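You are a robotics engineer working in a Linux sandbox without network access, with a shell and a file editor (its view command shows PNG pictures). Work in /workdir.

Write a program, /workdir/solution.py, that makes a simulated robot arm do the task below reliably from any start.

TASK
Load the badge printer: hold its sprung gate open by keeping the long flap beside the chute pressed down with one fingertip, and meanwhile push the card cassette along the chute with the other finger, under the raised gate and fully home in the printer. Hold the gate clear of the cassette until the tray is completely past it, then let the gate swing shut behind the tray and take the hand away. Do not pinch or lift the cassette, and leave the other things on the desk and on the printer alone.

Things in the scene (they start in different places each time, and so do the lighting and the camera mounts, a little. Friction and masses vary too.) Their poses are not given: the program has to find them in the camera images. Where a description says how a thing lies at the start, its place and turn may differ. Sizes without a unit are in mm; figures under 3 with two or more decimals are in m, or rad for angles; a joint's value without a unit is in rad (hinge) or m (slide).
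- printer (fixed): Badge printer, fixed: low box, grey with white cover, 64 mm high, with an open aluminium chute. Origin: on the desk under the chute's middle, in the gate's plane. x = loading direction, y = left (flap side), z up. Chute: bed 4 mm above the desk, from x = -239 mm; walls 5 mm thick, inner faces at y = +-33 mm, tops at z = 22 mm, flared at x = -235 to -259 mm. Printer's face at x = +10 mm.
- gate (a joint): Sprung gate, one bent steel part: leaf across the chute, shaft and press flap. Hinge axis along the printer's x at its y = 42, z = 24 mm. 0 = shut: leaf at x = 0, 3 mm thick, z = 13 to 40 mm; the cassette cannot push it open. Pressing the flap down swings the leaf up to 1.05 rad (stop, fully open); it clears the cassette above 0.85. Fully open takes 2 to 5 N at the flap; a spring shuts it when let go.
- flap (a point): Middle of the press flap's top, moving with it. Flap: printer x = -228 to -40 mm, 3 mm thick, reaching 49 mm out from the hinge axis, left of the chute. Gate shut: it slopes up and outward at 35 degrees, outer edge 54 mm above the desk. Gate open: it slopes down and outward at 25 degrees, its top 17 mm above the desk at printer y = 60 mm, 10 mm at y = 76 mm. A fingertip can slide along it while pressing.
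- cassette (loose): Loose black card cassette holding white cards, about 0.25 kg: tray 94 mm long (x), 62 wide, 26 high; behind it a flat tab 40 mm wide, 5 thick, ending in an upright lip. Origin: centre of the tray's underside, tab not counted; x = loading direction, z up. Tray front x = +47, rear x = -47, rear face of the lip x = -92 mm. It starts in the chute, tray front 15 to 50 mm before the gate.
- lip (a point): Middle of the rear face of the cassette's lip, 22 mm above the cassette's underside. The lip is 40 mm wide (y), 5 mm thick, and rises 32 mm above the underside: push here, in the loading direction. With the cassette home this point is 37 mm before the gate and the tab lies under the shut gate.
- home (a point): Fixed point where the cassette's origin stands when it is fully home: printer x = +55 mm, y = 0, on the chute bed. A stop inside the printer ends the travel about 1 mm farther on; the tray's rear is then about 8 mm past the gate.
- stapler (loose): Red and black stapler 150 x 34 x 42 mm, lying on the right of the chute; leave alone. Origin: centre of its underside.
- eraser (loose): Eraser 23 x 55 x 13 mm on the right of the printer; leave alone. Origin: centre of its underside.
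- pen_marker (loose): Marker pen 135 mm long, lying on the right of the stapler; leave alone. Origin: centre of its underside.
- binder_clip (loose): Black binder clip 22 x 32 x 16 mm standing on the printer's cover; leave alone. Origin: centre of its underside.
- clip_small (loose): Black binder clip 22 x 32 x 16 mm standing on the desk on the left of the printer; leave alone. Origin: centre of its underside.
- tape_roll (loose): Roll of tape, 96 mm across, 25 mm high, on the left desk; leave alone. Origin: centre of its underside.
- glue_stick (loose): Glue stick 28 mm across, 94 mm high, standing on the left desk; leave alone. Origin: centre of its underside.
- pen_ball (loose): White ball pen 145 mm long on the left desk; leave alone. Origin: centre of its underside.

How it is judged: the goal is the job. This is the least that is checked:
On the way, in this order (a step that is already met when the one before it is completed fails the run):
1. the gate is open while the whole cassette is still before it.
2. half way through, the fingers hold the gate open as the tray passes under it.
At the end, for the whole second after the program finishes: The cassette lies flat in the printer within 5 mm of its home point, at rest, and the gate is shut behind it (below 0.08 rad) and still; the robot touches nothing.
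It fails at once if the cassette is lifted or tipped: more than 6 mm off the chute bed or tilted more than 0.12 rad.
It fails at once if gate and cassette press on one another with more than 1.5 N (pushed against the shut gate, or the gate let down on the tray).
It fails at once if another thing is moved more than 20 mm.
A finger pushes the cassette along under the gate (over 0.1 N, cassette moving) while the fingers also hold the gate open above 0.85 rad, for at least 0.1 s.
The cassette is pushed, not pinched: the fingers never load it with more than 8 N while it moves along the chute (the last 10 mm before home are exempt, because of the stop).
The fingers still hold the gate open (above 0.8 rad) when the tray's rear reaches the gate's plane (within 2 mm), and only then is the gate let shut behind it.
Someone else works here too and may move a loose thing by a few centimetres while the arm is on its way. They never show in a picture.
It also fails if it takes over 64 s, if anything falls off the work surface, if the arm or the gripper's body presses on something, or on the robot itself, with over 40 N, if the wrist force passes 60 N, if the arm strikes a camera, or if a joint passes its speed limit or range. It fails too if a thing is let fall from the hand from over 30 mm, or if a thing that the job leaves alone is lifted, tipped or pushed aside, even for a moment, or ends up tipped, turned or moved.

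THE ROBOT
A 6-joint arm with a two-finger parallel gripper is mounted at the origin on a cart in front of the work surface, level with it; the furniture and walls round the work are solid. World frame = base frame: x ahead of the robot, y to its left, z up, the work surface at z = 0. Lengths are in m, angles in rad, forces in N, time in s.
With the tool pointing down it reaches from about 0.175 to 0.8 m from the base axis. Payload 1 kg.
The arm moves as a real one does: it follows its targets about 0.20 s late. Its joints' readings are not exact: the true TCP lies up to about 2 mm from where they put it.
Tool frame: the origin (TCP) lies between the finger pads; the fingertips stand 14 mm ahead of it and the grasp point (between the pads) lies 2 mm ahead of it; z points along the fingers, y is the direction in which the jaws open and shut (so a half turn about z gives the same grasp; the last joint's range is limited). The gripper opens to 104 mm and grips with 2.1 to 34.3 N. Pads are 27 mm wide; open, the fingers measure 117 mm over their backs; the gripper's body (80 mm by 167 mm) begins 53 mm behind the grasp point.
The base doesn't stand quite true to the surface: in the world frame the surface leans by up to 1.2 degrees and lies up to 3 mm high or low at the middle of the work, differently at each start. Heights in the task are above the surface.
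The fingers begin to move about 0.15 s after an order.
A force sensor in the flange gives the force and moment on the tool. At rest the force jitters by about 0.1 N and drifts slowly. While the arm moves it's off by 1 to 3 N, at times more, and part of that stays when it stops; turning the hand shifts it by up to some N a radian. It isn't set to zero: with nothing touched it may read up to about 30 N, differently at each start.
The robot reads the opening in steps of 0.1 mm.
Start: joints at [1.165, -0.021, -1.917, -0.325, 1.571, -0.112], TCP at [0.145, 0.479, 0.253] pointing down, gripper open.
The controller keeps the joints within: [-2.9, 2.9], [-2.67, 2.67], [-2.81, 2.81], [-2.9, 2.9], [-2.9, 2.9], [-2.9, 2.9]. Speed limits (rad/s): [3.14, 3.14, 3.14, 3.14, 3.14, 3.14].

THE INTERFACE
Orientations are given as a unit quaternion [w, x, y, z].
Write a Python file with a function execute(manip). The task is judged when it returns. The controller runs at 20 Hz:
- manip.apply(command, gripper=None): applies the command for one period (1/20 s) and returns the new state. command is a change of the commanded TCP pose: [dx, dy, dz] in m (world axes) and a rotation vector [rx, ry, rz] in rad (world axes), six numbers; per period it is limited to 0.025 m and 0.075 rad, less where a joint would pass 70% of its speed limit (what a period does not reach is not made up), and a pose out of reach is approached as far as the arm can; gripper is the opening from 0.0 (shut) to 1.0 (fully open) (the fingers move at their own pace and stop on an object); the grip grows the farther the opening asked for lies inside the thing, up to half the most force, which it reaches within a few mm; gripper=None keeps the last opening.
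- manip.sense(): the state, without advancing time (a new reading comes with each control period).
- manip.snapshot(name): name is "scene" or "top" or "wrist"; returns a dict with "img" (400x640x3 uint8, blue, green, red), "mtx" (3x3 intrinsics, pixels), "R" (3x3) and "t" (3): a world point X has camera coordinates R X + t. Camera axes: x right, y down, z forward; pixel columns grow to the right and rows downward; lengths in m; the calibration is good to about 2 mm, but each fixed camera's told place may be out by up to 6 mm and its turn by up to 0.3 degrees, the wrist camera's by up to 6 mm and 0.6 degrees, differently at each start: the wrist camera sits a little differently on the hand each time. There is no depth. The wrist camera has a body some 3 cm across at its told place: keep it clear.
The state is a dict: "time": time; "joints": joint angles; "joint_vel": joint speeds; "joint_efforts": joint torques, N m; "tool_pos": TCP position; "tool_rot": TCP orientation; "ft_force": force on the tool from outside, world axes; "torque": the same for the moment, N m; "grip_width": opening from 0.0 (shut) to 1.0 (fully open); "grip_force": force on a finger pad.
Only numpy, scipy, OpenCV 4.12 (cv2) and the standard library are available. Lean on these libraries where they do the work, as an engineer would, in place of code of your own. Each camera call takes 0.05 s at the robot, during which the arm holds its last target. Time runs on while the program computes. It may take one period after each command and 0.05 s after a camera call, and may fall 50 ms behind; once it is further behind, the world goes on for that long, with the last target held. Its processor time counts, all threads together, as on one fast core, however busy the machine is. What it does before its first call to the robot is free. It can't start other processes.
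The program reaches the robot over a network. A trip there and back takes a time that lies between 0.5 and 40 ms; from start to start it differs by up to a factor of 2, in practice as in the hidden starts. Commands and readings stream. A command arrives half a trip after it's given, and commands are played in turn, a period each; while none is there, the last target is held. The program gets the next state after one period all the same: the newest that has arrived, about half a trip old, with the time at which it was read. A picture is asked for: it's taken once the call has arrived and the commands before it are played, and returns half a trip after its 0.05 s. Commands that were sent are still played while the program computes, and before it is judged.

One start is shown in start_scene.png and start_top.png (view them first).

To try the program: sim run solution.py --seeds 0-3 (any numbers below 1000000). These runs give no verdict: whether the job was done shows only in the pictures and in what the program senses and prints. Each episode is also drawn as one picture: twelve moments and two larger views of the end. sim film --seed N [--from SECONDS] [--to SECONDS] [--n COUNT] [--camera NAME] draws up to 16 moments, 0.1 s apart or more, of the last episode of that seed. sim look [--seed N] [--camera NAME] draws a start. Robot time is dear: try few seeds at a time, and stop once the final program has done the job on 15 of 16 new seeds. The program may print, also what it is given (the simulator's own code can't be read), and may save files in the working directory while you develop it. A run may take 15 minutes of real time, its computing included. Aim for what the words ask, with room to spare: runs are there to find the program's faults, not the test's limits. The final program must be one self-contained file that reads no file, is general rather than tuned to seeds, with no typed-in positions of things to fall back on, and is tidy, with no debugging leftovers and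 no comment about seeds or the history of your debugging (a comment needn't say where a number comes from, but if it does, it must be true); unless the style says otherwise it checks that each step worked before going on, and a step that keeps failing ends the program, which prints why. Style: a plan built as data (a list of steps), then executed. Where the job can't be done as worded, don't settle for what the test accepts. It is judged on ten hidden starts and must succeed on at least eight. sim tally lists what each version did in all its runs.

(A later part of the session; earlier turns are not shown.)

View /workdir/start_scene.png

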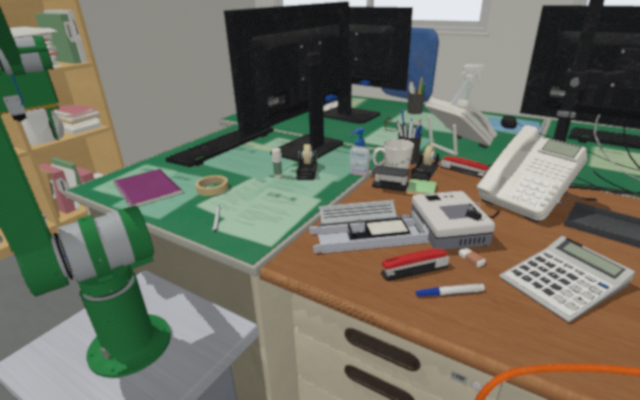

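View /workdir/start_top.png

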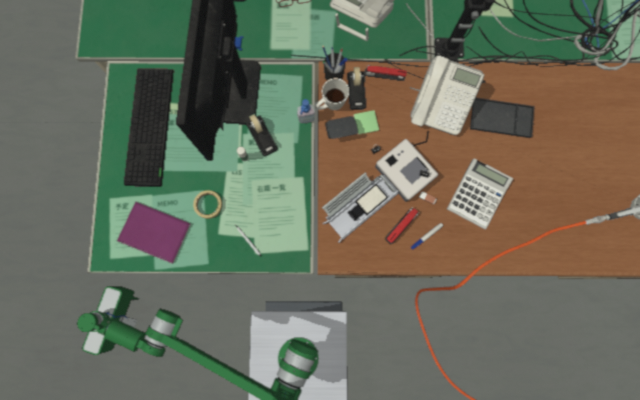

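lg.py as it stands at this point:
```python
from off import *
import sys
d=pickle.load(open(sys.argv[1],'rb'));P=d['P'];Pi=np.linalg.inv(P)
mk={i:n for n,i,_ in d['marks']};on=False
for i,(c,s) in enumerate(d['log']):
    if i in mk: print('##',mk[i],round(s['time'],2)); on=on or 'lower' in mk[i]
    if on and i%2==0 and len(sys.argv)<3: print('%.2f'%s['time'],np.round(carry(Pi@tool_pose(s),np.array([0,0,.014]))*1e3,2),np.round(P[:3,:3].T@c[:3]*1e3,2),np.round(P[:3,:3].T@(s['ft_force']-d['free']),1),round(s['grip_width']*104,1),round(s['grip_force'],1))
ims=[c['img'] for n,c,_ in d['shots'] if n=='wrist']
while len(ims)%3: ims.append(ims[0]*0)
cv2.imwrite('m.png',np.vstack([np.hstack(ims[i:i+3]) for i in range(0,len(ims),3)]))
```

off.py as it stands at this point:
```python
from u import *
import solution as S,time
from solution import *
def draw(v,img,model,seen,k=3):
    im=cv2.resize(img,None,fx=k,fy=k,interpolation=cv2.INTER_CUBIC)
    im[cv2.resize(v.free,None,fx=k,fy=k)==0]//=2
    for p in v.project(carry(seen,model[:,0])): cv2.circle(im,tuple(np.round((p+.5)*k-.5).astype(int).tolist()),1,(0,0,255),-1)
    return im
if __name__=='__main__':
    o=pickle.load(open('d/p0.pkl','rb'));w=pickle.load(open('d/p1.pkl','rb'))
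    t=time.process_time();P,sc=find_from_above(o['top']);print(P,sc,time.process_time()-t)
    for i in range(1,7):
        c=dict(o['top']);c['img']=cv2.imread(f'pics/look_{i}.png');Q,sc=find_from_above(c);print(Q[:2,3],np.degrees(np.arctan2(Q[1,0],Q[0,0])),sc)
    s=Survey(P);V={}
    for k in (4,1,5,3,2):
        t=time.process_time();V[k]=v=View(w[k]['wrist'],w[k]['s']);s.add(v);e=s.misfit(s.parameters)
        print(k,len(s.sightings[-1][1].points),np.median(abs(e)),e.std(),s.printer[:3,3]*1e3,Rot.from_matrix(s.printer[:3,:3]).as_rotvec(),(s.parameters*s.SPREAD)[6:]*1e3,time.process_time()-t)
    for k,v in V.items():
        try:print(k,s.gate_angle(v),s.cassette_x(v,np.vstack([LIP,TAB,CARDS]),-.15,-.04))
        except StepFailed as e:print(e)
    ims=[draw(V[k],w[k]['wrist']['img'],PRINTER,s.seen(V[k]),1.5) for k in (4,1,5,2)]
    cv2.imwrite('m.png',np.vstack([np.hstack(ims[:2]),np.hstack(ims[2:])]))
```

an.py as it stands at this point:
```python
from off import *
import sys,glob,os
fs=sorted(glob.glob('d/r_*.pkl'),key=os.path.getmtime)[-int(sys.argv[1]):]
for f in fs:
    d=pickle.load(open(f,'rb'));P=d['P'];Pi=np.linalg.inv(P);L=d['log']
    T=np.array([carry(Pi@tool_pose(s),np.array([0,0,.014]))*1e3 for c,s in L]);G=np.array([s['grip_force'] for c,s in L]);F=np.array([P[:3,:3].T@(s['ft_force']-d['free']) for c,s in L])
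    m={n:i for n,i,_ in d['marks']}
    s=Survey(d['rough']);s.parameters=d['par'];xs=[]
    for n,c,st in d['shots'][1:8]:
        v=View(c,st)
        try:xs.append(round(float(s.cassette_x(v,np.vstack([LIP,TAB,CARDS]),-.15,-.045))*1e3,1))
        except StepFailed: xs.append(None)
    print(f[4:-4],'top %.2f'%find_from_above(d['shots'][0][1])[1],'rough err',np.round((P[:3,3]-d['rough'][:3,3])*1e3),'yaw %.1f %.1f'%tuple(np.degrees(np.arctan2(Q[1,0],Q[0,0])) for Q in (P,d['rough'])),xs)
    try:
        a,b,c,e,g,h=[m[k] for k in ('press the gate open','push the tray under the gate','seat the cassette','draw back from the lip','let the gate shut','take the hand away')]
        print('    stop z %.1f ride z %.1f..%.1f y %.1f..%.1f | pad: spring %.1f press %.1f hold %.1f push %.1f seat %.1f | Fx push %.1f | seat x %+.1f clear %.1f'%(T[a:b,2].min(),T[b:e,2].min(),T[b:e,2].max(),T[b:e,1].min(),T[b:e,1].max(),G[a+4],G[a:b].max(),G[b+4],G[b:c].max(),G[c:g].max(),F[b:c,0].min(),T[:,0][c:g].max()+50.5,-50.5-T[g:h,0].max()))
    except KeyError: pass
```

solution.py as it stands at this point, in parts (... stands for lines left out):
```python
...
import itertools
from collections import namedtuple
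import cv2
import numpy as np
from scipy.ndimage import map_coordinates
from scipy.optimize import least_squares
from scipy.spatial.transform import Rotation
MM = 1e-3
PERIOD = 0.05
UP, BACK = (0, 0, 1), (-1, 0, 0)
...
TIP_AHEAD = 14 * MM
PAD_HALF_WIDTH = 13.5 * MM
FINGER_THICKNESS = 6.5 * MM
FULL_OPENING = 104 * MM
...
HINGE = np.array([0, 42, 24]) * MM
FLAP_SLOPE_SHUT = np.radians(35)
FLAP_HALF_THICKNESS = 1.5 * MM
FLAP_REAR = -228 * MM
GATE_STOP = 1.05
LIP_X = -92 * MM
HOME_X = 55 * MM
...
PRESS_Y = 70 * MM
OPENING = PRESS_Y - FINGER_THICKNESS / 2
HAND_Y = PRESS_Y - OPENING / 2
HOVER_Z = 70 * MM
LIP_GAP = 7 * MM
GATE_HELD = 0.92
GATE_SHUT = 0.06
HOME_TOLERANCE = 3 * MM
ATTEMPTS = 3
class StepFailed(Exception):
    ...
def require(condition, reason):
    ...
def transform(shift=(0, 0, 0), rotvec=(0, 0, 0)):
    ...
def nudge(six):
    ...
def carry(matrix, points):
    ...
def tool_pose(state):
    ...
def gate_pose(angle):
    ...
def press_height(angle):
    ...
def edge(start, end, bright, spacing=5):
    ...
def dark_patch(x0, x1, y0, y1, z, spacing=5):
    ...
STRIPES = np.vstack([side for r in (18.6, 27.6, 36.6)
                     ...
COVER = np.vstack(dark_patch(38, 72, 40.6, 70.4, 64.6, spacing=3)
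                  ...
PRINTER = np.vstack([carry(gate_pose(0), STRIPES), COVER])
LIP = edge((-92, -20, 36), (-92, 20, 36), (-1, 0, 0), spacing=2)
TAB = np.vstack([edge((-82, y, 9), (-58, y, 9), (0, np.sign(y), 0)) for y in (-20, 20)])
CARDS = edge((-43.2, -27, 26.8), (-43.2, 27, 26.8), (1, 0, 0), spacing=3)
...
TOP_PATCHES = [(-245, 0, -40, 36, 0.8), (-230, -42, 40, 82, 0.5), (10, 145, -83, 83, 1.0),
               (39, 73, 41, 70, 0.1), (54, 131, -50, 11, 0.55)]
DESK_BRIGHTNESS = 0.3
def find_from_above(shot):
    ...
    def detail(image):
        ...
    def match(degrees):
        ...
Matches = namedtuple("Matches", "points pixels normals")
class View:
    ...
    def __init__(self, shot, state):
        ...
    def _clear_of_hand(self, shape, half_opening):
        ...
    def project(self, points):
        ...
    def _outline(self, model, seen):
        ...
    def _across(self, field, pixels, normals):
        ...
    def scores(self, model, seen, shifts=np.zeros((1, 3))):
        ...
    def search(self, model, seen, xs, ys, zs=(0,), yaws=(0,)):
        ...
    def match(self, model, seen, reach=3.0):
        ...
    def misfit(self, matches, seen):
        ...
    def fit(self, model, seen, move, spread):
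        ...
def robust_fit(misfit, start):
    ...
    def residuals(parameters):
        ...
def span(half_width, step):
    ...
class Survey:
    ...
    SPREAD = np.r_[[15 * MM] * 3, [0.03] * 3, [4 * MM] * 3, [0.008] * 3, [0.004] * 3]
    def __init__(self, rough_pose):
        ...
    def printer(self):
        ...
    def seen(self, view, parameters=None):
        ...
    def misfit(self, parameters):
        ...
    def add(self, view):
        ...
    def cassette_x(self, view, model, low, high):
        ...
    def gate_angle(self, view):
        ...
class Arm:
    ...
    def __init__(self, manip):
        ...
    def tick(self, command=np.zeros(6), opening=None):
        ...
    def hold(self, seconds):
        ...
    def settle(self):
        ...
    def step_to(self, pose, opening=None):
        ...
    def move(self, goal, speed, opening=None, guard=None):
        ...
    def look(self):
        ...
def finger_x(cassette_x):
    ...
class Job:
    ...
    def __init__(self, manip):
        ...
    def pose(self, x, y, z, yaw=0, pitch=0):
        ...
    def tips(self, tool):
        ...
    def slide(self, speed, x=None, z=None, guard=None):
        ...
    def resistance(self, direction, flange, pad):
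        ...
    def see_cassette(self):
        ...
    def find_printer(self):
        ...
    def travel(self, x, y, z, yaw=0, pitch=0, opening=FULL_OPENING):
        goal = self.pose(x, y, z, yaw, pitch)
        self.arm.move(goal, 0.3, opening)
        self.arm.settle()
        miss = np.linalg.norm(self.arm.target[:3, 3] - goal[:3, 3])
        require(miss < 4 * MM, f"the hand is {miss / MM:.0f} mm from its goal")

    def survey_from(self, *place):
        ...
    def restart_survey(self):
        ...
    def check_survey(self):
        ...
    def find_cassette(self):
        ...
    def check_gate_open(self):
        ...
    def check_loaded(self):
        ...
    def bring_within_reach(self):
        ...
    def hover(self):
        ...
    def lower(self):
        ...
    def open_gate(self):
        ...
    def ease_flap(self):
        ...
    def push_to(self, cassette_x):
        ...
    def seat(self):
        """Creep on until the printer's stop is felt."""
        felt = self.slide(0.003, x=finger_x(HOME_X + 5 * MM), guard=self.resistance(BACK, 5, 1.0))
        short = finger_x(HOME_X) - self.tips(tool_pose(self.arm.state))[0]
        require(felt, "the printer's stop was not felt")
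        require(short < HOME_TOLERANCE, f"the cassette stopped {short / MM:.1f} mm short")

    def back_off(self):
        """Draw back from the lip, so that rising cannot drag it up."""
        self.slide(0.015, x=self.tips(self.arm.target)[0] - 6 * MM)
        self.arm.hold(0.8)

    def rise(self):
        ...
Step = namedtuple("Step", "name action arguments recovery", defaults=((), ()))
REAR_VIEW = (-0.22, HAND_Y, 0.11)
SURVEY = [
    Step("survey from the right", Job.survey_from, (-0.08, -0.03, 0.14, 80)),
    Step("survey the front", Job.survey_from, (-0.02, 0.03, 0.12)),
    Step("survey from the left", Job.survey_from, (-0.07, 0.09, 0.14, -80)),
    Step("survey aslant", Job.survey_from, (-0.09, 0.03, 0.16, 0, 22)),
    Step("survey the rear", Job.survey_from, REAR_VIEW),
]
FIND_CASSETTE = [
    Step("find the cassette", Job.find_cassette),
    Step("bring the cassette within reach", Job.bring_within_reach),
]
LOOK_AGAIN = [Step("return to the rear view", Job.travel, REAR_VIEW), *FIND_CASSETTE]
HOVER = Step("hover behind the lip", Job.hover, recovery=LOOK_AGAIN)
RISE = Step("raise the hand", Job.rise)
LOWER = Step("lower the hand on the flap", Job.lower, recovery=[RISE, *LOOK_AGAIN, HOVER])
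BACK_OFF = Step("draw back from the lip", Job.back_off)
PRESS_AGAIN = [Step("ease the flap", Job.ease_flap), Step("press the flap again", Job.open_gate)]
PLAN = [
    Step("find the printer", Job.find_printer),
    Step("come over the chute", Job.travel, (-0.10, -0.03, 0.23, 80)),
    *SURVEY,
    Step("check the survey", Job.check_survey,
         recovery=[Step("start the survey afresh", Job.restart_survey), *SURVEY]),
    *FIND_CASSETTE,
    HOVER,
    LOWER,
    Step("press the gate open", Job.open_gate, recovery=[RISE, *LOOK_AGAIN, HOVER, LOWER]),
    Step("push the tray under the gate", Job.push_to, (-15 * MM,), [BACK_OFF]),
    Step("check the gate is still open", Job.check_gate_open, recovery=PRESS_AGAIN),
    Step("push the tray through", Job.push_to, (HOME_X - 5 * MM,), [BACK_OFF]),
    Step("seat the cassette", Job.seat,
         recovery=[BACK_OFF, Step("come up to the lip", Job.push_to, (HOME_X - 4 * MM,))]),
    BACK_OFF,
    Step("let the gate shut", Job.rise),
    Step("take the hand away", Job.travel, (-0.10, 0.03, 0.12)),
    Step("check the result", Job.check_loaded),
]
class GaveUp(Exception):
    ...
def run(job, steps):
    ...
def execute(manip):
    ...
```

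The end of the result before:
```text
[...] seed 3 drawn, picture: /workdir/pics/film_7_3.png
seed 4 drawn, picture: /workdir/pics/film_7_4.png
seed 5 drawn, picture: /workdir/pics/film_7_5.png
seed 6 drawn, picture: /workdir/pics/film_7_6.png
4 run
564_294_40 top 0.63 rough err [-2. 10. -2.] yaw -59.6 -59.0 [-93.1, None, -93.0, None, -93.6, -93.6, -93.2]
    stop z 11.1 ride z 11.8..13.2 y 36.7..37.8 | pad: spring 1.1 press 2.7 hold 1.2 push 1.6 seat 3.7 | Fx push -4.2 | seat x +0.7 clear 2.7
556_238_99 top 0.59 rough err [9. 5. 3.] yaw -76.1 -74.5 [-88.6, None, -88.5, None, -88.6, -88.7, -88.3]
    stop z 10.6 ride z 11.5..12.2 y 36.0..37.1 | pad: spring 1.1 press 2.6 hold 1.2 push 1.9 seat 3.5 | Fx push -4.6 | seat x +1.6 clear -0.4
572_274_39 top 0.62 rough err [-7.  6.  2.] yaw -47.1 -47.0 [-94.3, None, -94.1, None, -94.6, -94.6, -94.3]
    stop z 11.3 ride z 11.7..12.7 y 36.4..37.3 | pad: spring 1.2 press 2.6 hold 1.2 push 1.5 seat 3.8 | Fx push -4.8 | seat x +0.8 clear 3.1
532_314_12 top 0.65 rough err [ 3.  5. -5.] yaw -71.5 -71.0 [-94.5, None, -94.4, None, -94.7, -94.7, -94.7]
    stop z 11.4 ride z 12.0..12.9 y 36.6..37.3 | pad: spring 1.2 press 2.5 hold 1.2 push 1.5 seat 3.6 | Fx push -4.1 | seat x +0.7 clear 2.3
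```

```bash
cd /workdir; python3 lg.py d/r_556_238_99.pkl | sed -n '/## seat/,/## take/p' | tail -48; python3 -c "
from off import *
d=pickle.load(open('d/r_532_314_12.pkl','rb'));L=d['log']
C=np.cumsum([c[:3] for c,s in L],axis=0)+[.145,.479,.253]
for i in list(range(0,20,3))+list(range(66,100,3)):print(i,(L[i][1]['tool_pos']-C[i])*1e3)
"
```

```text
35.51 [-49.56  36.78  11.89] [ 0.15 -0.    0.  ] [-4.8  0.7  3.3] 66.7 2.4
35.61 [-49.26  36.77  11.89] [ 0.15 -0.    0.  ] [-4.6  0.9  2.9] 66.7 2.4
35.71 [-48.99  36.78  11.88] [ 0.15 -0.    0.  ] [-5.2  0.4  3.2] 66.7 2.5
35.81 [-48.98  36.79  11.87] [0.15 0.   0.  ] [-6.1 -0.   3.9] 66.7 2.9
## draw back from the lip 35.91
35.91 [-48.96  36.8   11.86] [-0.25 -0.   -0.  ] [-6.8 -0.7  4.9] 66.7 3.2
36.01 [-48.95  36.8   11.86] [-0.75 -0.   -0.  ] [-6.9 -1.   5.4] 66.7 3.5
36.11 [-48.96  36.8   11.86] [-0.75  0.    0.  ] [-7.5 -1.   5.6] 66.7 3.5
36.21 [-48.93  36.81  11.86] [-0.75 -0.   -0.  ] [-6.6 -0.3  4.6] 66.7 3.2
36.31 [-48.96  36.8   11.82] [-0.5  0.   0. ] [-4.6  0.7  4.2] 66.7 2.6
36.41 [-49.11  36.72  11.92] [0. 0. 0.] [-1.4  3.2  1.7] 66.7 2.1
36.51 [-49.4   36.43  12.08] [0. 0. 0.] [0.8 4.8 0.4] 66.8 1.9
36.61 [-49.63  36.01  12.33] [0. 0. 0.] [2.2 4.1 1.1] 66.8 1.9
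36.71 [-49.89  35.71  12.44] [0. 0. 0.] [2.5 3.9 0.8] 66.8 1.9
36.81 [-50.01  35.55  12.47] [0. 0. 0.] [2.6 4.4 1.3] 66.8 2.0
36.91 [-50.06  35.49  12.5 ] [0. 0. 0.] [2.9 4.5 1.1] 66.8 2.0
37.01 [-50.07  35.47  12.51] [0. 0. 0.] [2.8 4.5 0.7] 66.8 2.0
37.11 [-50.07  35.47  12.51] [0. 0. 0.] [2.5 4.6 1. ] 66.8 2.0
## let the gate shut 37.21
37.21 [-50.07  35.47  12.52] [ 0.   -0.    0.31] [2.4 4.8 1.2] 66.8 2.0
37.31 [-50.1   35.45  12.54] [-0.   -0.    0.93] [2.5 4.3 0.8] 66.8 1.9
37.41 [-50.41  35.12  12.76] [-0.    0.    1.23] [2.4 3.9 0.6] 66.8 1.7
37.51 [-51.31  34.45  13.3 ] [0.   0.   1.23] [2.7 2.4 0.6] 66.7 1.2
37.61 [-52.2   34.43  14.92] [-0.    0.    1.23] [ 2.1  1.  -0.1] 66.7 1.0
37.71 [-53.01  34.77  17.21] [-0.    0.    1.23] [ 2.3  1.3 -0.5] 66.7 1.0
37.81 [-53.73  34.95  19.5 ] [0.   0.   1.23] [ 2.6  1.  -0.5] 66.7 0.9
37.91 [-54.18  35.09  21.87] [-0.    0.    1.23] [ 2.7 -0.6 -0.8] 66.7 0.8
38.01 [-54.2   35.24  24.46] [-0.    0.    1.23] [ 1.6 -1.  -0.2] 66.7 0.8
38.11 [-54.21  35.22  26.87] [0.   0.   1.23] [ 1.8 -1.6  0.5] 66.7 0.7
38.21 [-54.45  35.44  29.33] [-0.    0.    1.23] [ 1.6 -2.3  0.4] 66.7 0.7
38.31 [-54.6   35.82  31.99] [-0.    0.    1.23] [ 1.  -1.9  0.4] 66.7 0.6
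38.41 [-54.58  36.12  34.72] [0.   0.   1.23] [ 1.1 -1.2 -0.2] 66.7 0.6
38.51 [-54.45  36.32  37.43] [-0.    0.    1.23] [-0.5 -1.9 -0.8] 66.7 0.6
38.61 [-54.32  36.46  40.08] [0.   0.   1.23] [ 0.9 -1.3 -0.8] 66.7 0.5
38.71 [-54.24  36.55  42.69] [-0.    0.    1.23] [ 0.2 -1.8 -0.8] 66.7 0.5
38.81 [-54.18  36.61  45.25] [-0.   -0.    1.23] [-0.2 -2.3 -1.9] 66.7 0.5
38.91 [-54.14  36.66  47.78] [0.   0.   1.23] [-0.3 -2.4 -2. ] 66.7 0.5
39.01 [-54.29  36.94  50.35] [-0.    0.    1.23] [-0.2 -0.1 -1. ] 66.7 0.3
39.11 [-54.03  37.01  53.04] [-0.    0.    1.23] [ 0.3  0.3 -0.5] 66.7 0.0
39.21 [-54.03  36.99  55.53] [0.   0.   1.23] [-0.  -0.6 -0.7] 66.7 0.0
39.31 [-54.03  36.92  57.96] [-0.    0.    1.23] [ 0.1 -0.5 -1.8] 66.7 0.0
39.41 [-54.    36.85  60.41] [-0.    0.    1.23] [ 0.7 -0.7 -0.8] 66.7 0.0
39.51 [-53.97  36.81  62.87] [0.   0.   1.23] [ 0.2 -0.4 -1.8] 66.7 0.0
39.61 [-53.96  36.79  65.32] [0.   0.   0.62] [-0.1  0.5 -1.8] 66.7 0.0
39.71 [-53.91  36.81  67.58] [0. 0. 0.] [ 0.2  0.4 -1.2] 66.7 0.0
39.81 [-53.89  36.82  69.01] [0. 0. 0.] [-0.  -0.8 -1.6] 66.7 0.0
39.91 [-53.93  36.76  69.54] [0. 0. 0.] [ 0.2 -0.5 -1.2] 66.7 0.0
## take the hand away 40.01
0 [-2.3073 -1.9454 -3.1671]
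3 [-2.3078 -1.9467 -3.1568]
6 [-2.3086 -1.9468 -3.1568]
9 [-2.3123 -1.9473 -3.1572]
12 [-2.9393 -0.5882 -3.1427]
15 [-7.7798 11.02   -1.7988]
18 [-13.919   26.6111  -0.7008]
66 [-23.0696  48.4827  -0.1744]
69 [-17.1118  32.8278  -0.3685]
72 [-10.4525  15.5306  -0.7443]
75 [-4.1811  2.9694 -0.6629]
78 [-1.2586  0.6045 -0.5707]
81 [ 0.5855  2.1752 -0.5156]
84 [ 0.3762  1.0794 -0.4875]
87 [0.8964 1.1943 0.2694]
90 [1.1253 0.9184 0.7265]
93 [1.1094 0.7427 0.8758]
96 [0.589  0.0669 0.4599]
99 [ 0.1792 -0.4377  0.0982]
```

```bash
cd /workdir; python3 - <<'E'
s=open('solution.py').read()
s=s.replace('''        self.arm.move(goal, 0.3, opening)
        self.arm.settle()
        miss = np.linalg.norm(self.arm.target[:3, 3] - goal[:3, 3])
        require(miss < 4 * MM, f"the hand is {miss / MM:.0f} mm from its goal")
''','''        for _ in range(2):
            self.arm.move(goal, 0.3, opening)
            self.arm.settle()
            miss = np.linalg.norm(self.arm.target[:3, 3] - goal[:3, 3])
            if miss < 3 * MM:
                return
        raise StepFailed(f"the hand is {miss / MM:.0f} mm from its goal")
''')
s=s.replace("self.slide(0.015, x=self.tips(self.arm.target)[0] - 6 * MM)\n        self.arm.hold(0.8)","self.slide(0.02, x=self.tips(self.arm.target)[0] - 12 * MM)\n        self.arm.hold(0.6)")
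s=s.replace("finger_x(HOME_X + 5 * MM)","finger_x(HOME_X + 8 * MM)")
open('solution.py','w').write(s)
E
cat > drag.txt <<'E'

def _drag(job):
    job.travel(job.cassette-0.067,0,HOVER_Z,opening=0)
    job.slide(.05,z=.022); job.arm.hold(.3)
    job.slide(.04,x=-0.128-0.087+0.0135); job.arm.hold(.4)
    job.slide(.04,x=-0.128-0.087+0.0135+.007); job.arm.hold(.4)
    job.slide(.06,z=HOVER_Z); job.travel(*REAR_VIEW); print('dragged',job.cassette,job.see_cassette(),job.arm.state['time'])
PLAN.insert(PLAN.index(HOVER),Step('drag',_drag))
E
cat solution.py drag.txt harness.txt > dev.py; sim run dev.py --seeds 7; python3 an.py 1; python3 lg.py $(ls -t d/r_*|head -1) q
```

```text
seed 7: ran (62.87 s, 0.61 s of it while the program computed)
  peaks (forces smoothed over 0.04 s; joint_speed as a share of its limit): {'wrist_N': 7.67, 'joint_speed': 0.37}
  printed:
    dragged -0.08617066676429179 -0.12744244631987428 22.6
    FAIL hover behind the lip the cassette has moved
    Retrying 'hover behind the lip': the cassette has moved
    Loaded: cassette +0.7 mm from home, gate at -0.00 rad
    584_174_22 [1.018, 1.038, -0.0] par [ -4.5  -1.8   1.   13.2  12.2 -24.9  -2.8  -1.8  -1.1  -6.4   4.   -9.5   2.4   3.6  -0.9] cas -0.09706894924413896 med 0.078
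seed 7 drawn, picture: /workdir/pics/film_8_7.png
1 run
584_174_22 top 0.62 rough err [-3.  4.  1.] yaw -73.9 -72.5 [-86.0, None, -85.8, None, -86.2, -86.2, -127.4]
    stop z 10.9 ride z 11.8..12.6 y 36.0..37.4 | pad: spring 1.2 press 2.4 hold 1.2 push 1.7 seat 3.2 | Fx push -4.9 | seat x +1.2 clear 8.9
## come over the chute 0.84
## survey from the right 4.19
## survey the front 6.05
## survey from the left 8.55
## survey aslant 10.96
## survey the rear 13.38
## drag 15.0
## hover behind the lip 22.72
## hover behind the lip 36.41
## lower the hand on the flap 37.67
## press the gate open 40.52
## push the tray under the gate 44.34
## push the tray through 49.51
## seat the cassette 53.36
## draw back from the lip 56.11
## let the gate shut 57.46
## take the hand away 60.26
```

```bash
cd /workdir; sim film --seed 7 --from 49 --to 60.5 --n 12 --camera wrist; sed -n '/^class Arm/,$p' solution.py | head -110; python3 -m pyflakes solution.py; awk 'length>100' solution.py
```

```text
picture: /workdir/pics/part_0_7.png
class Arm:
    """Straight-line moves that keep track of the commanded world pose."""

    def __init__(self, manip):
        self.manip = manip
        self.state = manip.sense()
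        self.settle()

    def tick(self, command=np.zeros(6), opening=None):
        self.state = self.manip.apply(command, None if opening is None else opening / FULL_OPENING)

    def hold(self, seconds):
        """Stay put; returns the mean force over the last quarter second."""
        forces = []
        for _ in range(round(seconds / PERIOD)):
            self.tick()
            forces.append(self.state["ft_force"])
        return np.mean(forces[-5:], axis=0)

    def settle(self):
        """Come to rest in free space and take the pose read there as the target."""
        self.hold(0.6)
        self.target = tool_pose(self.state)

    def step_to(self, pose, opening=None):
        turn = Rotation.from_matrix(pose[:3, :3] @ self.target[:3, :3].T).as_rotvec()
        self.tick(np.r_[pose[:3, 3] - self.target[:3, 3], turn], opening)
        self.target = pose

    def move(self, goal, speed, opening=None, guard=None):
        """Ease to `goal` at up to `speed`; stops early and returns True once `guard()` holds."""
        start = self.target
        shift = goal[:3, 3] - start[:3, 3]
        turn = Rotation.from_matrix(goal[:3, :3] @ start[:3, :3].T).as_rotvec()
        seconds = max(np.linalg.norm(shift) / speed, np.linalg.norm(turn) / 1.1, PERIOD)
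        ramp = round(np.interp(speed, (0.003, 0.02, 0.3), (1, 4, 10)))
        rates = np.convolve(np.ones(int(np.ceil(seconds / PERIOD))), np.ones(ramp))
        for share in np.cumsum(rates) / rates.sum():
            pose = transform(start[:3, 3] + share * shift, share * turn)
            pose[:3, :3] = pose[:3, :3] @ start[:3, :3]
            self.step_to(pose, opening)
            if guard and guard():
                return True
        return False

    def look(self):
        return View(self.manip.snapshot("wrist"), self.state)


# ---------------------------------------------------------------- the job

def finger_x(cassette_x):
    """The hand's x when its pushing finger touches the lip."""
    return cassette_x + LIP_X - PAD_HALF_WIDTH


class Job:
    """What is known so far, and the actions that the plan's steps call."""

    def __init__(self, manip):
        self.arm = Arm(manip)
        self.survey = None
        self.cassette = None

    def pose(self, x, y, z, yaw=0, pitch=0):
        """World pose of the hand with its fingertips' midpoint at a place; angles in degrees."""
        turn = Rotation.from_euler("ZYX", (yaw, -pitch, 180), degrees=True).as_rotvec()
        return self.survey.printer @ transform((x, y, z), turn) @ transform((0, 0, -TIP_AHEAD))

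    def tips(self, tool):
        """The fingertips' midpoint for a world pose of the hand."""
        return carry(np.linalg.inv(self.survey.printer) @ tool, np.array([0, 0, TIP_AHEAD]))

    def slide(self, speed, x=None, z=None, guard=None):
        """Move along the chute or up and down, keeping the other coordinates."""
        now = self.tips(self.arm.target)
        shift = (0 if x is None else x - now[0], 0, 0 if z is None else z - now[2])
        goal = transform(self.survey.printer[:3, :3] @ shift) @ self.arm.target
        return self.arm.move(goal, speed, guard=guard)

    def resistance(self, direction, flange, pad):
        """Guard that trips when the force along a printer axis, or on the pads, has risen."""
        axis = self.survey.printer[:3, :3] @ direction
        force_before = self.arm.hold(0.25)
        pad_before = self.arm.state["grip_force"]
        return lambda: (axis @ (self.arm.state["ft_force"] - force_before) > flange
                        or self.arm.state["grip_force"] - pad_before > pad)

    def see_cassette(self):
        return self.survey.cassette_x(self.arm.look(), np.vstack([LIP, TAB, CARDS]),
                                      -150 * MM, -45 * MM)

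    # Looking

    def find_printer(self):
        pose, score = find_from_above(self.arm.manip.snapshot("top"))
        require(score > 0.4, f"no printer in the top picture (match {score:.2f})")
        self.survey = Survey(pose)

    def travel(self, x, y, z, yaw=0, pitch=0, opening=FULL_OPENING):
        goal = self.pose(x, y, z, yaw, pitch)
        for _ in range(2):
            self.arm.move(goal, 0.3, opening)
            self.arm.settle()
            miss = np.linalg.norm(self.arm.target[:3, 3] - goal[:3, 3])
            if miss < 3 * MM:
                return
        raise StepFailed(f"the hand is {miss / MM:.0f} mm from its goal")

    def survey_from(self, *place):
        return np.tanh(self._across(self.contrast, self.project(points), normals) / 0.3).mean(axis=1)
```

View /workdir/pics/part_0_7.png

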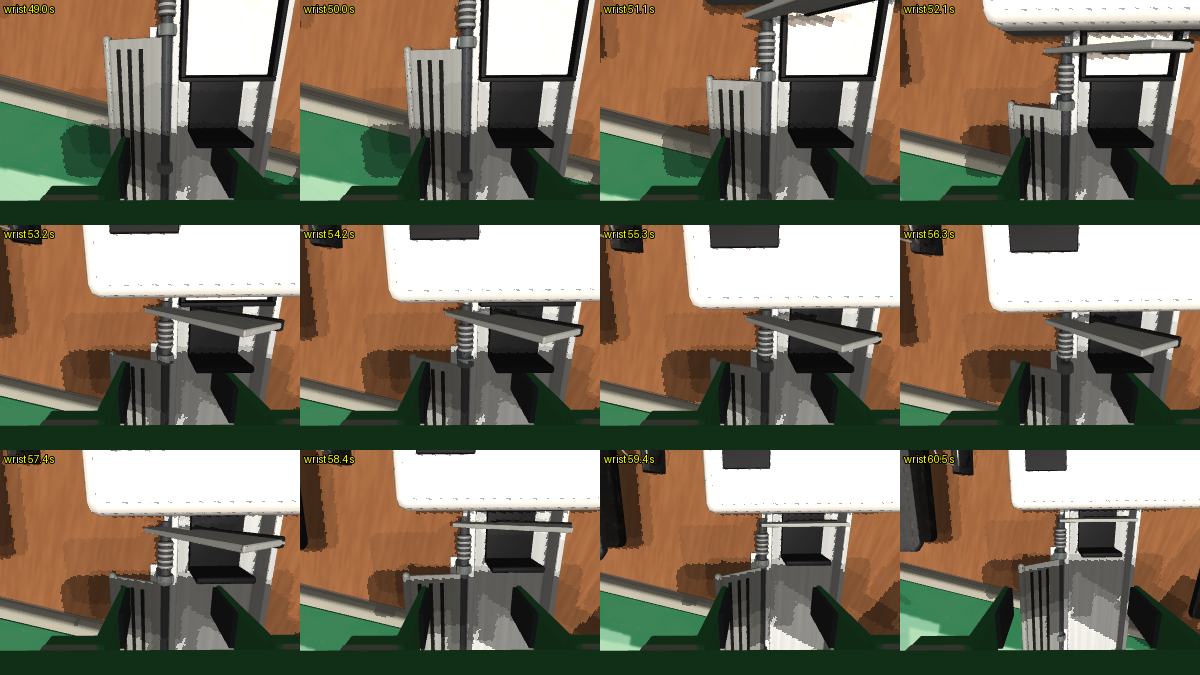

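```bash
cd /workdir; python3 - <<'E'
s=open('solution.py').read()
s=s.replace("        return np.tanh(self._across(self.contrast, self.project(points), normals) / 0.3).mean(axis=1)","        contrast = self._across(self.contrast, self.project(points), normals)\n        return np.tanh(contrast / 0.3).mean(axis=1)")
s=s.replace("    # Looking\n","    # Moving clear of things, and looking\n")
open('solution.py','w').write(s)
E
sim run solution.py --seeds 100-105
```

```text
seed 100: ran (40.11 s, 0.68 s of it while the program computed)
  peaks (forces smoothed over 0.04 s; joint_speed as a share of its limit): {'wrist_N': 7.57, 'joint_speed': 0.37}
  printed:
    Loaded: cassette +0.4 mm from home, gate at -0.00 rad
seed 101: ran (42.19 s, 0.65 s of it while the program computed)
  peaks (forces smoothed over 0.04 s; joint_speed as a share of its limit): {'wrist_N': 7.07, 'joint_speed': 0.38}
  printed:
    Loaded: cassette +0.2 mm from home, gate at -0.00 rad
seed 102: ran (41.27 s, 0.67 s of it while the program computed)
  peaks (forces smoothed over 0.04 s; joint_speed as a share of its limit): {'wrist_N': 7.6, 'joint_speed': 0.37}
  printed:
    Loaded: cassette +0.3 mm from home, gate at -0.00 rad
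seed 103: ran (41.27 s, 0.75 s of it while the program computed)
  peaks (forces smoothed over 0.04 s; joint_speed as a share of its limit): {'wrist_N': 8.83, 'joint_speed': 0.37}
  printed:
    Loaded: cassette +0.4 mm from home, gate at 0.00 rad
seed 104: ran (41.83 s, 0.61 s of it while the program computed)
  peaks (forces smoothed over 0.04 s; joint_speed as a share of its limit): {'wrist_N': 7.65, 'joint_speed': 0.38}
  printed:
    Loaded: cassette -0.8 mm from home, gate at -0.00 rad
seed 105: ran (40.87 s, 0.68 s of it while the program computed)
  peaks (forces smoothed over 0.04 s; joint_speed as a share of its limit): {'wrist_N': 7.85, 'joint_speed': 0.38}
  printed:
    Loaded: cassette +0.3 mm from home, gate at -0.00 rad
seed 100 drawn, picture: /workdir/pics/film_14_100.png
seed 101 drawn, picture: /workdir/pics/film_14_101.png
seed 102 drawn, picture: /workdir/pics/film_14_102.png
seed 103 drawn, picture: /workdir/pics/film_14_103.png
seed 104 drawn, picture: /workdir/pics/film_14_104.png
seed 105 drawn, picture: /workdir/pics/film_14_105.png
6 run
```

```bash
cd /workdir; sim run solution.py --seeds 106-110 | grep -v drawn; sim run solution.py --seeds 111-115 | grep -v drawn; python3 -c "
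import cv2,glob,numpy as np
o=[]
for s in range(100,116):
    im=cv2.imread(sorted(glob.glob(f'pics/film_*_{s}.png'))[-1])
    f=lambda a:cv2.resize(a[70:180,60:270],(320,168),interpolation=cv2.INTER_CUBIC)
    t=np.hstack([f(im[:225,:300]),f(im[450:675,900:]),cv2.resize(im[675:900,150:580],(320,168))]);cv2.putText(t,str(s),(3,15),0,.6,(0,255,255),2);o.append(t)
cv2.imwrite('m.png',np.hstack([np.vstack(o[:8]),np.vstack(o[8:])]))"; sim tally
```

View /workdir/m.png

```text
seed 106: ran (39.98 s, 0.65 s of it while the program computed)
  peaks (forces smoothed over 0.04 s; joint_speed as a share of its limit): {'wrist_N': 8.47, 'joint_speed': 0.38}
  printed:
    Loaded: cassette +0.3 mm from home, gate at -0.00 rad
seed 107: ran (40.94 s, 0.65 s of it while the program computed)
  peaks (forces smoothed over 0.04 s; joint_speed as a share of its limit): {'wrist_N': 7.08, 'joint_speed': 0.37}
  printed:
    Loaded: cassette +0.4 mm from home, gate at -0.00 rad
seed 108: ran (42.19 s, 0.75 s of it while the program computed)
  peaks (forces smoothed over 0.04 s; joint_speed as a share of its limit): {'wrist_N': 7.15, 'joint_speed': 0.37}
  printed:
    Loaded: cassette +0.1 mm from home, gate at -0.00 rad
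seed 109: ran (41.74 s, 0.68 s of it while the program computed)
  peaks (forces smoothed over 0.04 s; joint_speed as a share of its limit): {'wrist_N': 7.05, 'joint_speed': 0.37}
  printed:
    Loaded: cassette +0.3 mm from home, gate at -0.00 rad
seed 110: ran (41.6 s, 0.68 s of it while the program computed)
  peaks (forces smoothed over 0.04 s; joint_speed as a share of its limit): {'wrist_N': 9.13, 'joint_speed': 0.37}
  printed:
    Loaded: cassette +0.1 mm from home, gate at 0.00 rad
5 run
seed 111: ran (40.38 s, 0.74 s of it while the program computed)
  peaks (forces smoothed over 0.04 s; joint_speed as a share of its limit): {'wrist_N': 8.53, 'joint_speed': 0.38}
  printed:
    Loaded: cassette +0.4 mm from home, gate at 0.00 rad
seed 112: ran (42.67 s, 0.68 s of it while the program computed)
  peaks (forces smoothed over 0.04 s; joint_speed as a share of its limit): {'wrist_N': 7.23, 'joint_speed': 0.37}
  printed:
    Loaded: cassette +0.4 mm from home, gate at 0.00 rad
seed 113: ran (41.8 s, 0.64 s of it while the program computed)
  peaks (forces smoothed over 0.04 s; joint_speed as a share of its limit): {'wrist_N': 8.49, 'joint_speed': 0.38}
  printed:
    Loaded: cassette +0.4 mm from home, gate at 0.00 rad
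seed 114: ran (40.53 s, 0.68 s of it while the program computed)
  peaks (forces smoothed over 0.04 s; joint_speed as a share of its limit): {'wrist_N': 8.3, 'joint_speed': 0.38}
  printed:
    Loaded: cassette +0.5 mm from home, gate at -0.00 rad
seed 115: ran (42.28 s, 0.65 s of it while the program computed)
  peaks (forces smoothed over 0.04 s; joint_speed as a share of its limit): {'wrist_N': 7.65, 'joint_speed': 0.37}
  printed:
    Loaded: cassette +1.0 mm from home, gate at -0.00 rad
5 run
version 1, p0.py: 1 runs, on seeds 1; peak wrist force 0 N, highest fall 0 mm, largest shift of a thing to be left alone 0 mm
version 2, p1.py: 1 runs, on seeds 1; peak wrist force 1 N, highest fall 0 mm, largest shift of a thing to be left alone 0 mm
version 3, dev.py: 1 runs, on seeds 2; peak wrist force 9 N, highest fall 0 mm, largest shift of a thing to be left alone 0 mm
version 4, dev.py: 4 runs, on seeds 3-6; peak wrist force 10 N, highest fall 0 mm, largest shift of a thing to be left alone 0 mm
version 5, dev.py: 1 runs, on seeds 7; peak wrist force 8 N, highest fall 0 mm, largest shift of a thing to be left alone 0 mm
version 6, solution.py as it stands: 16 runs, on seeds 100-115; peak wrist force 9 N, highest fall 0 mm, largest shift of a thing to be left alone 0 mm
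```

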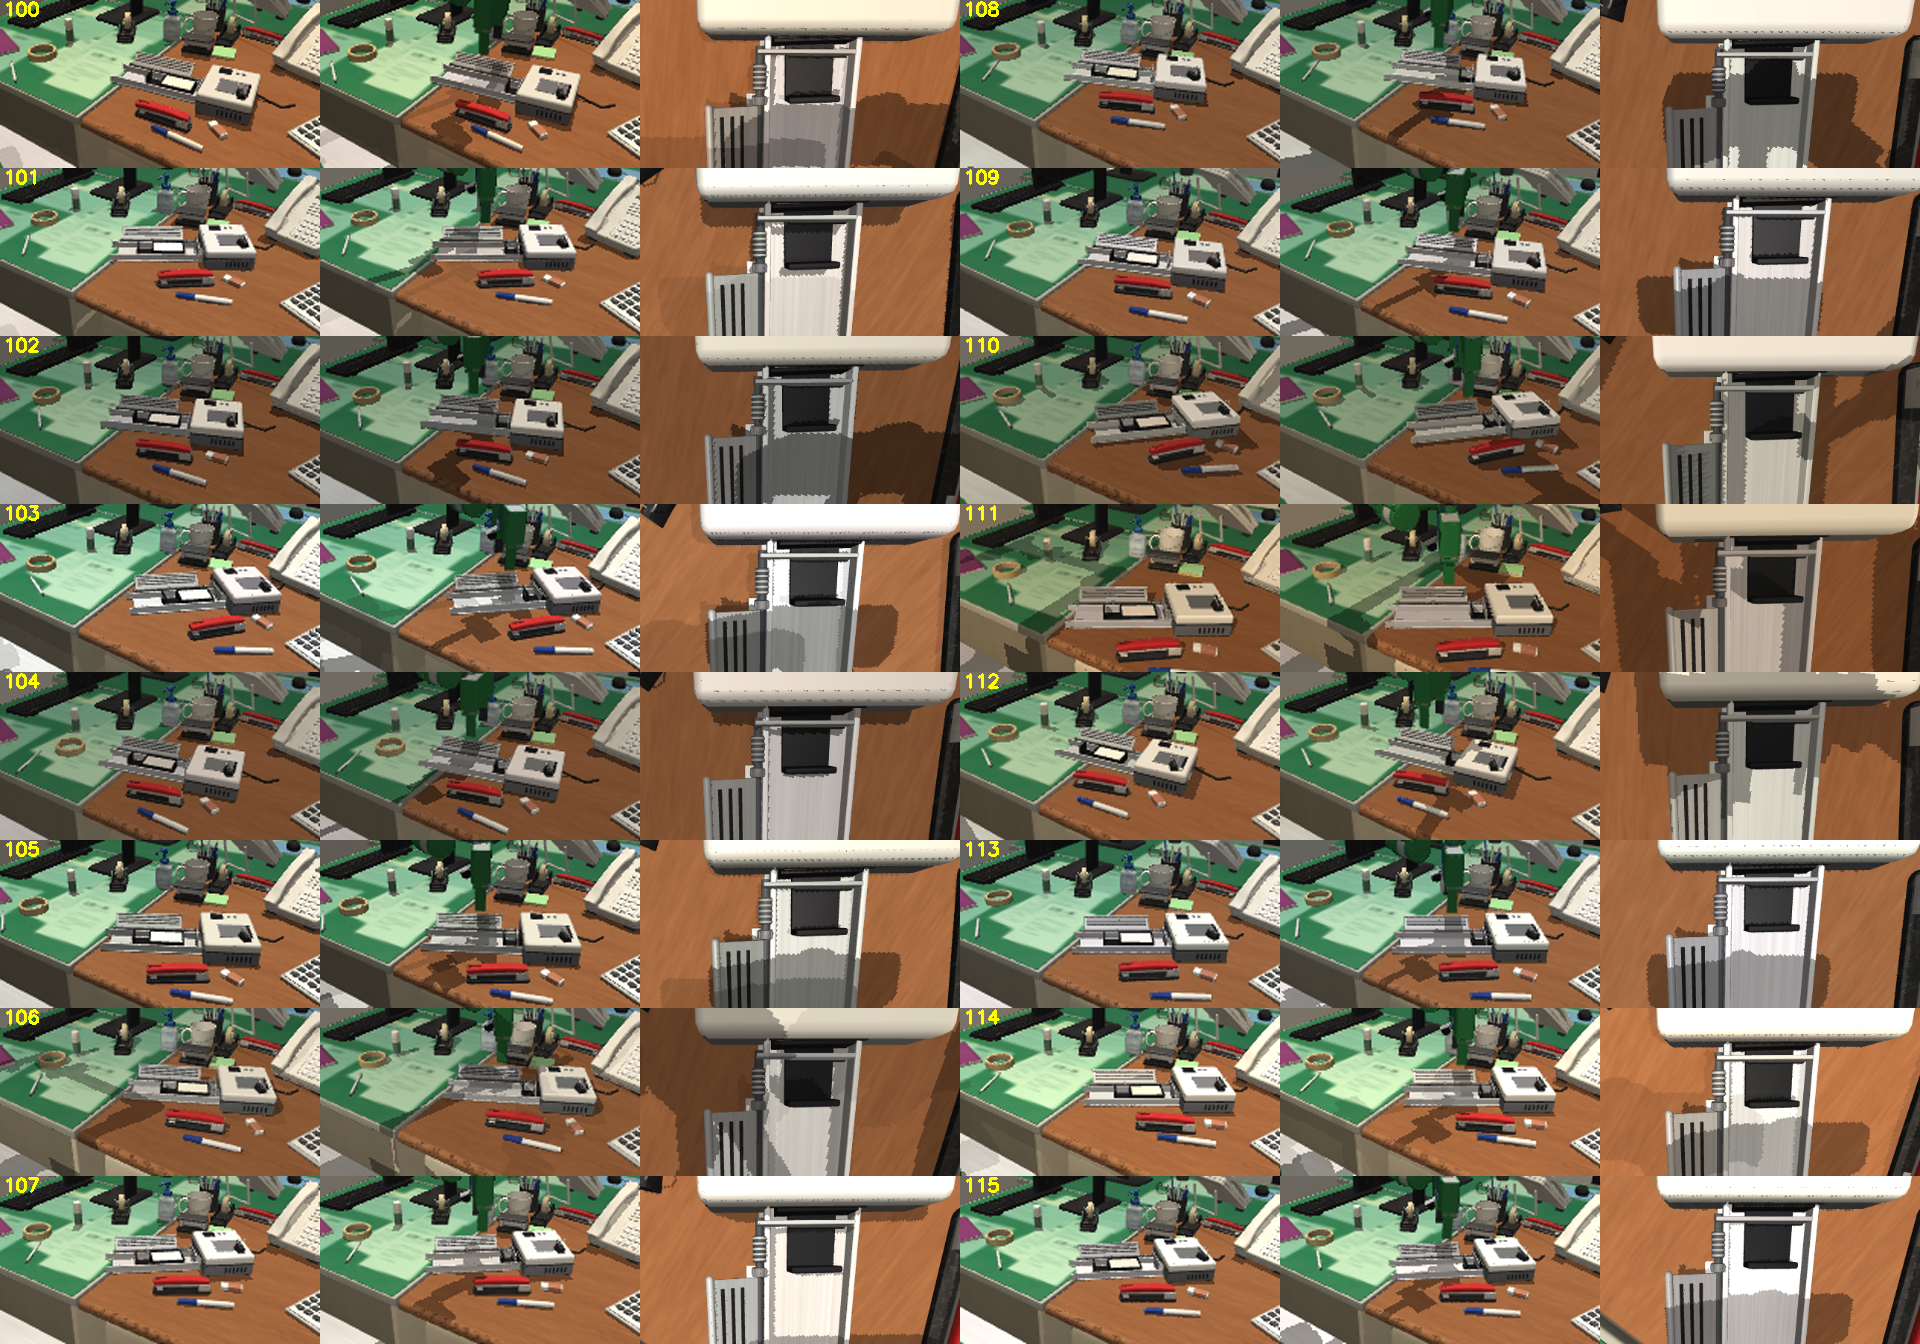

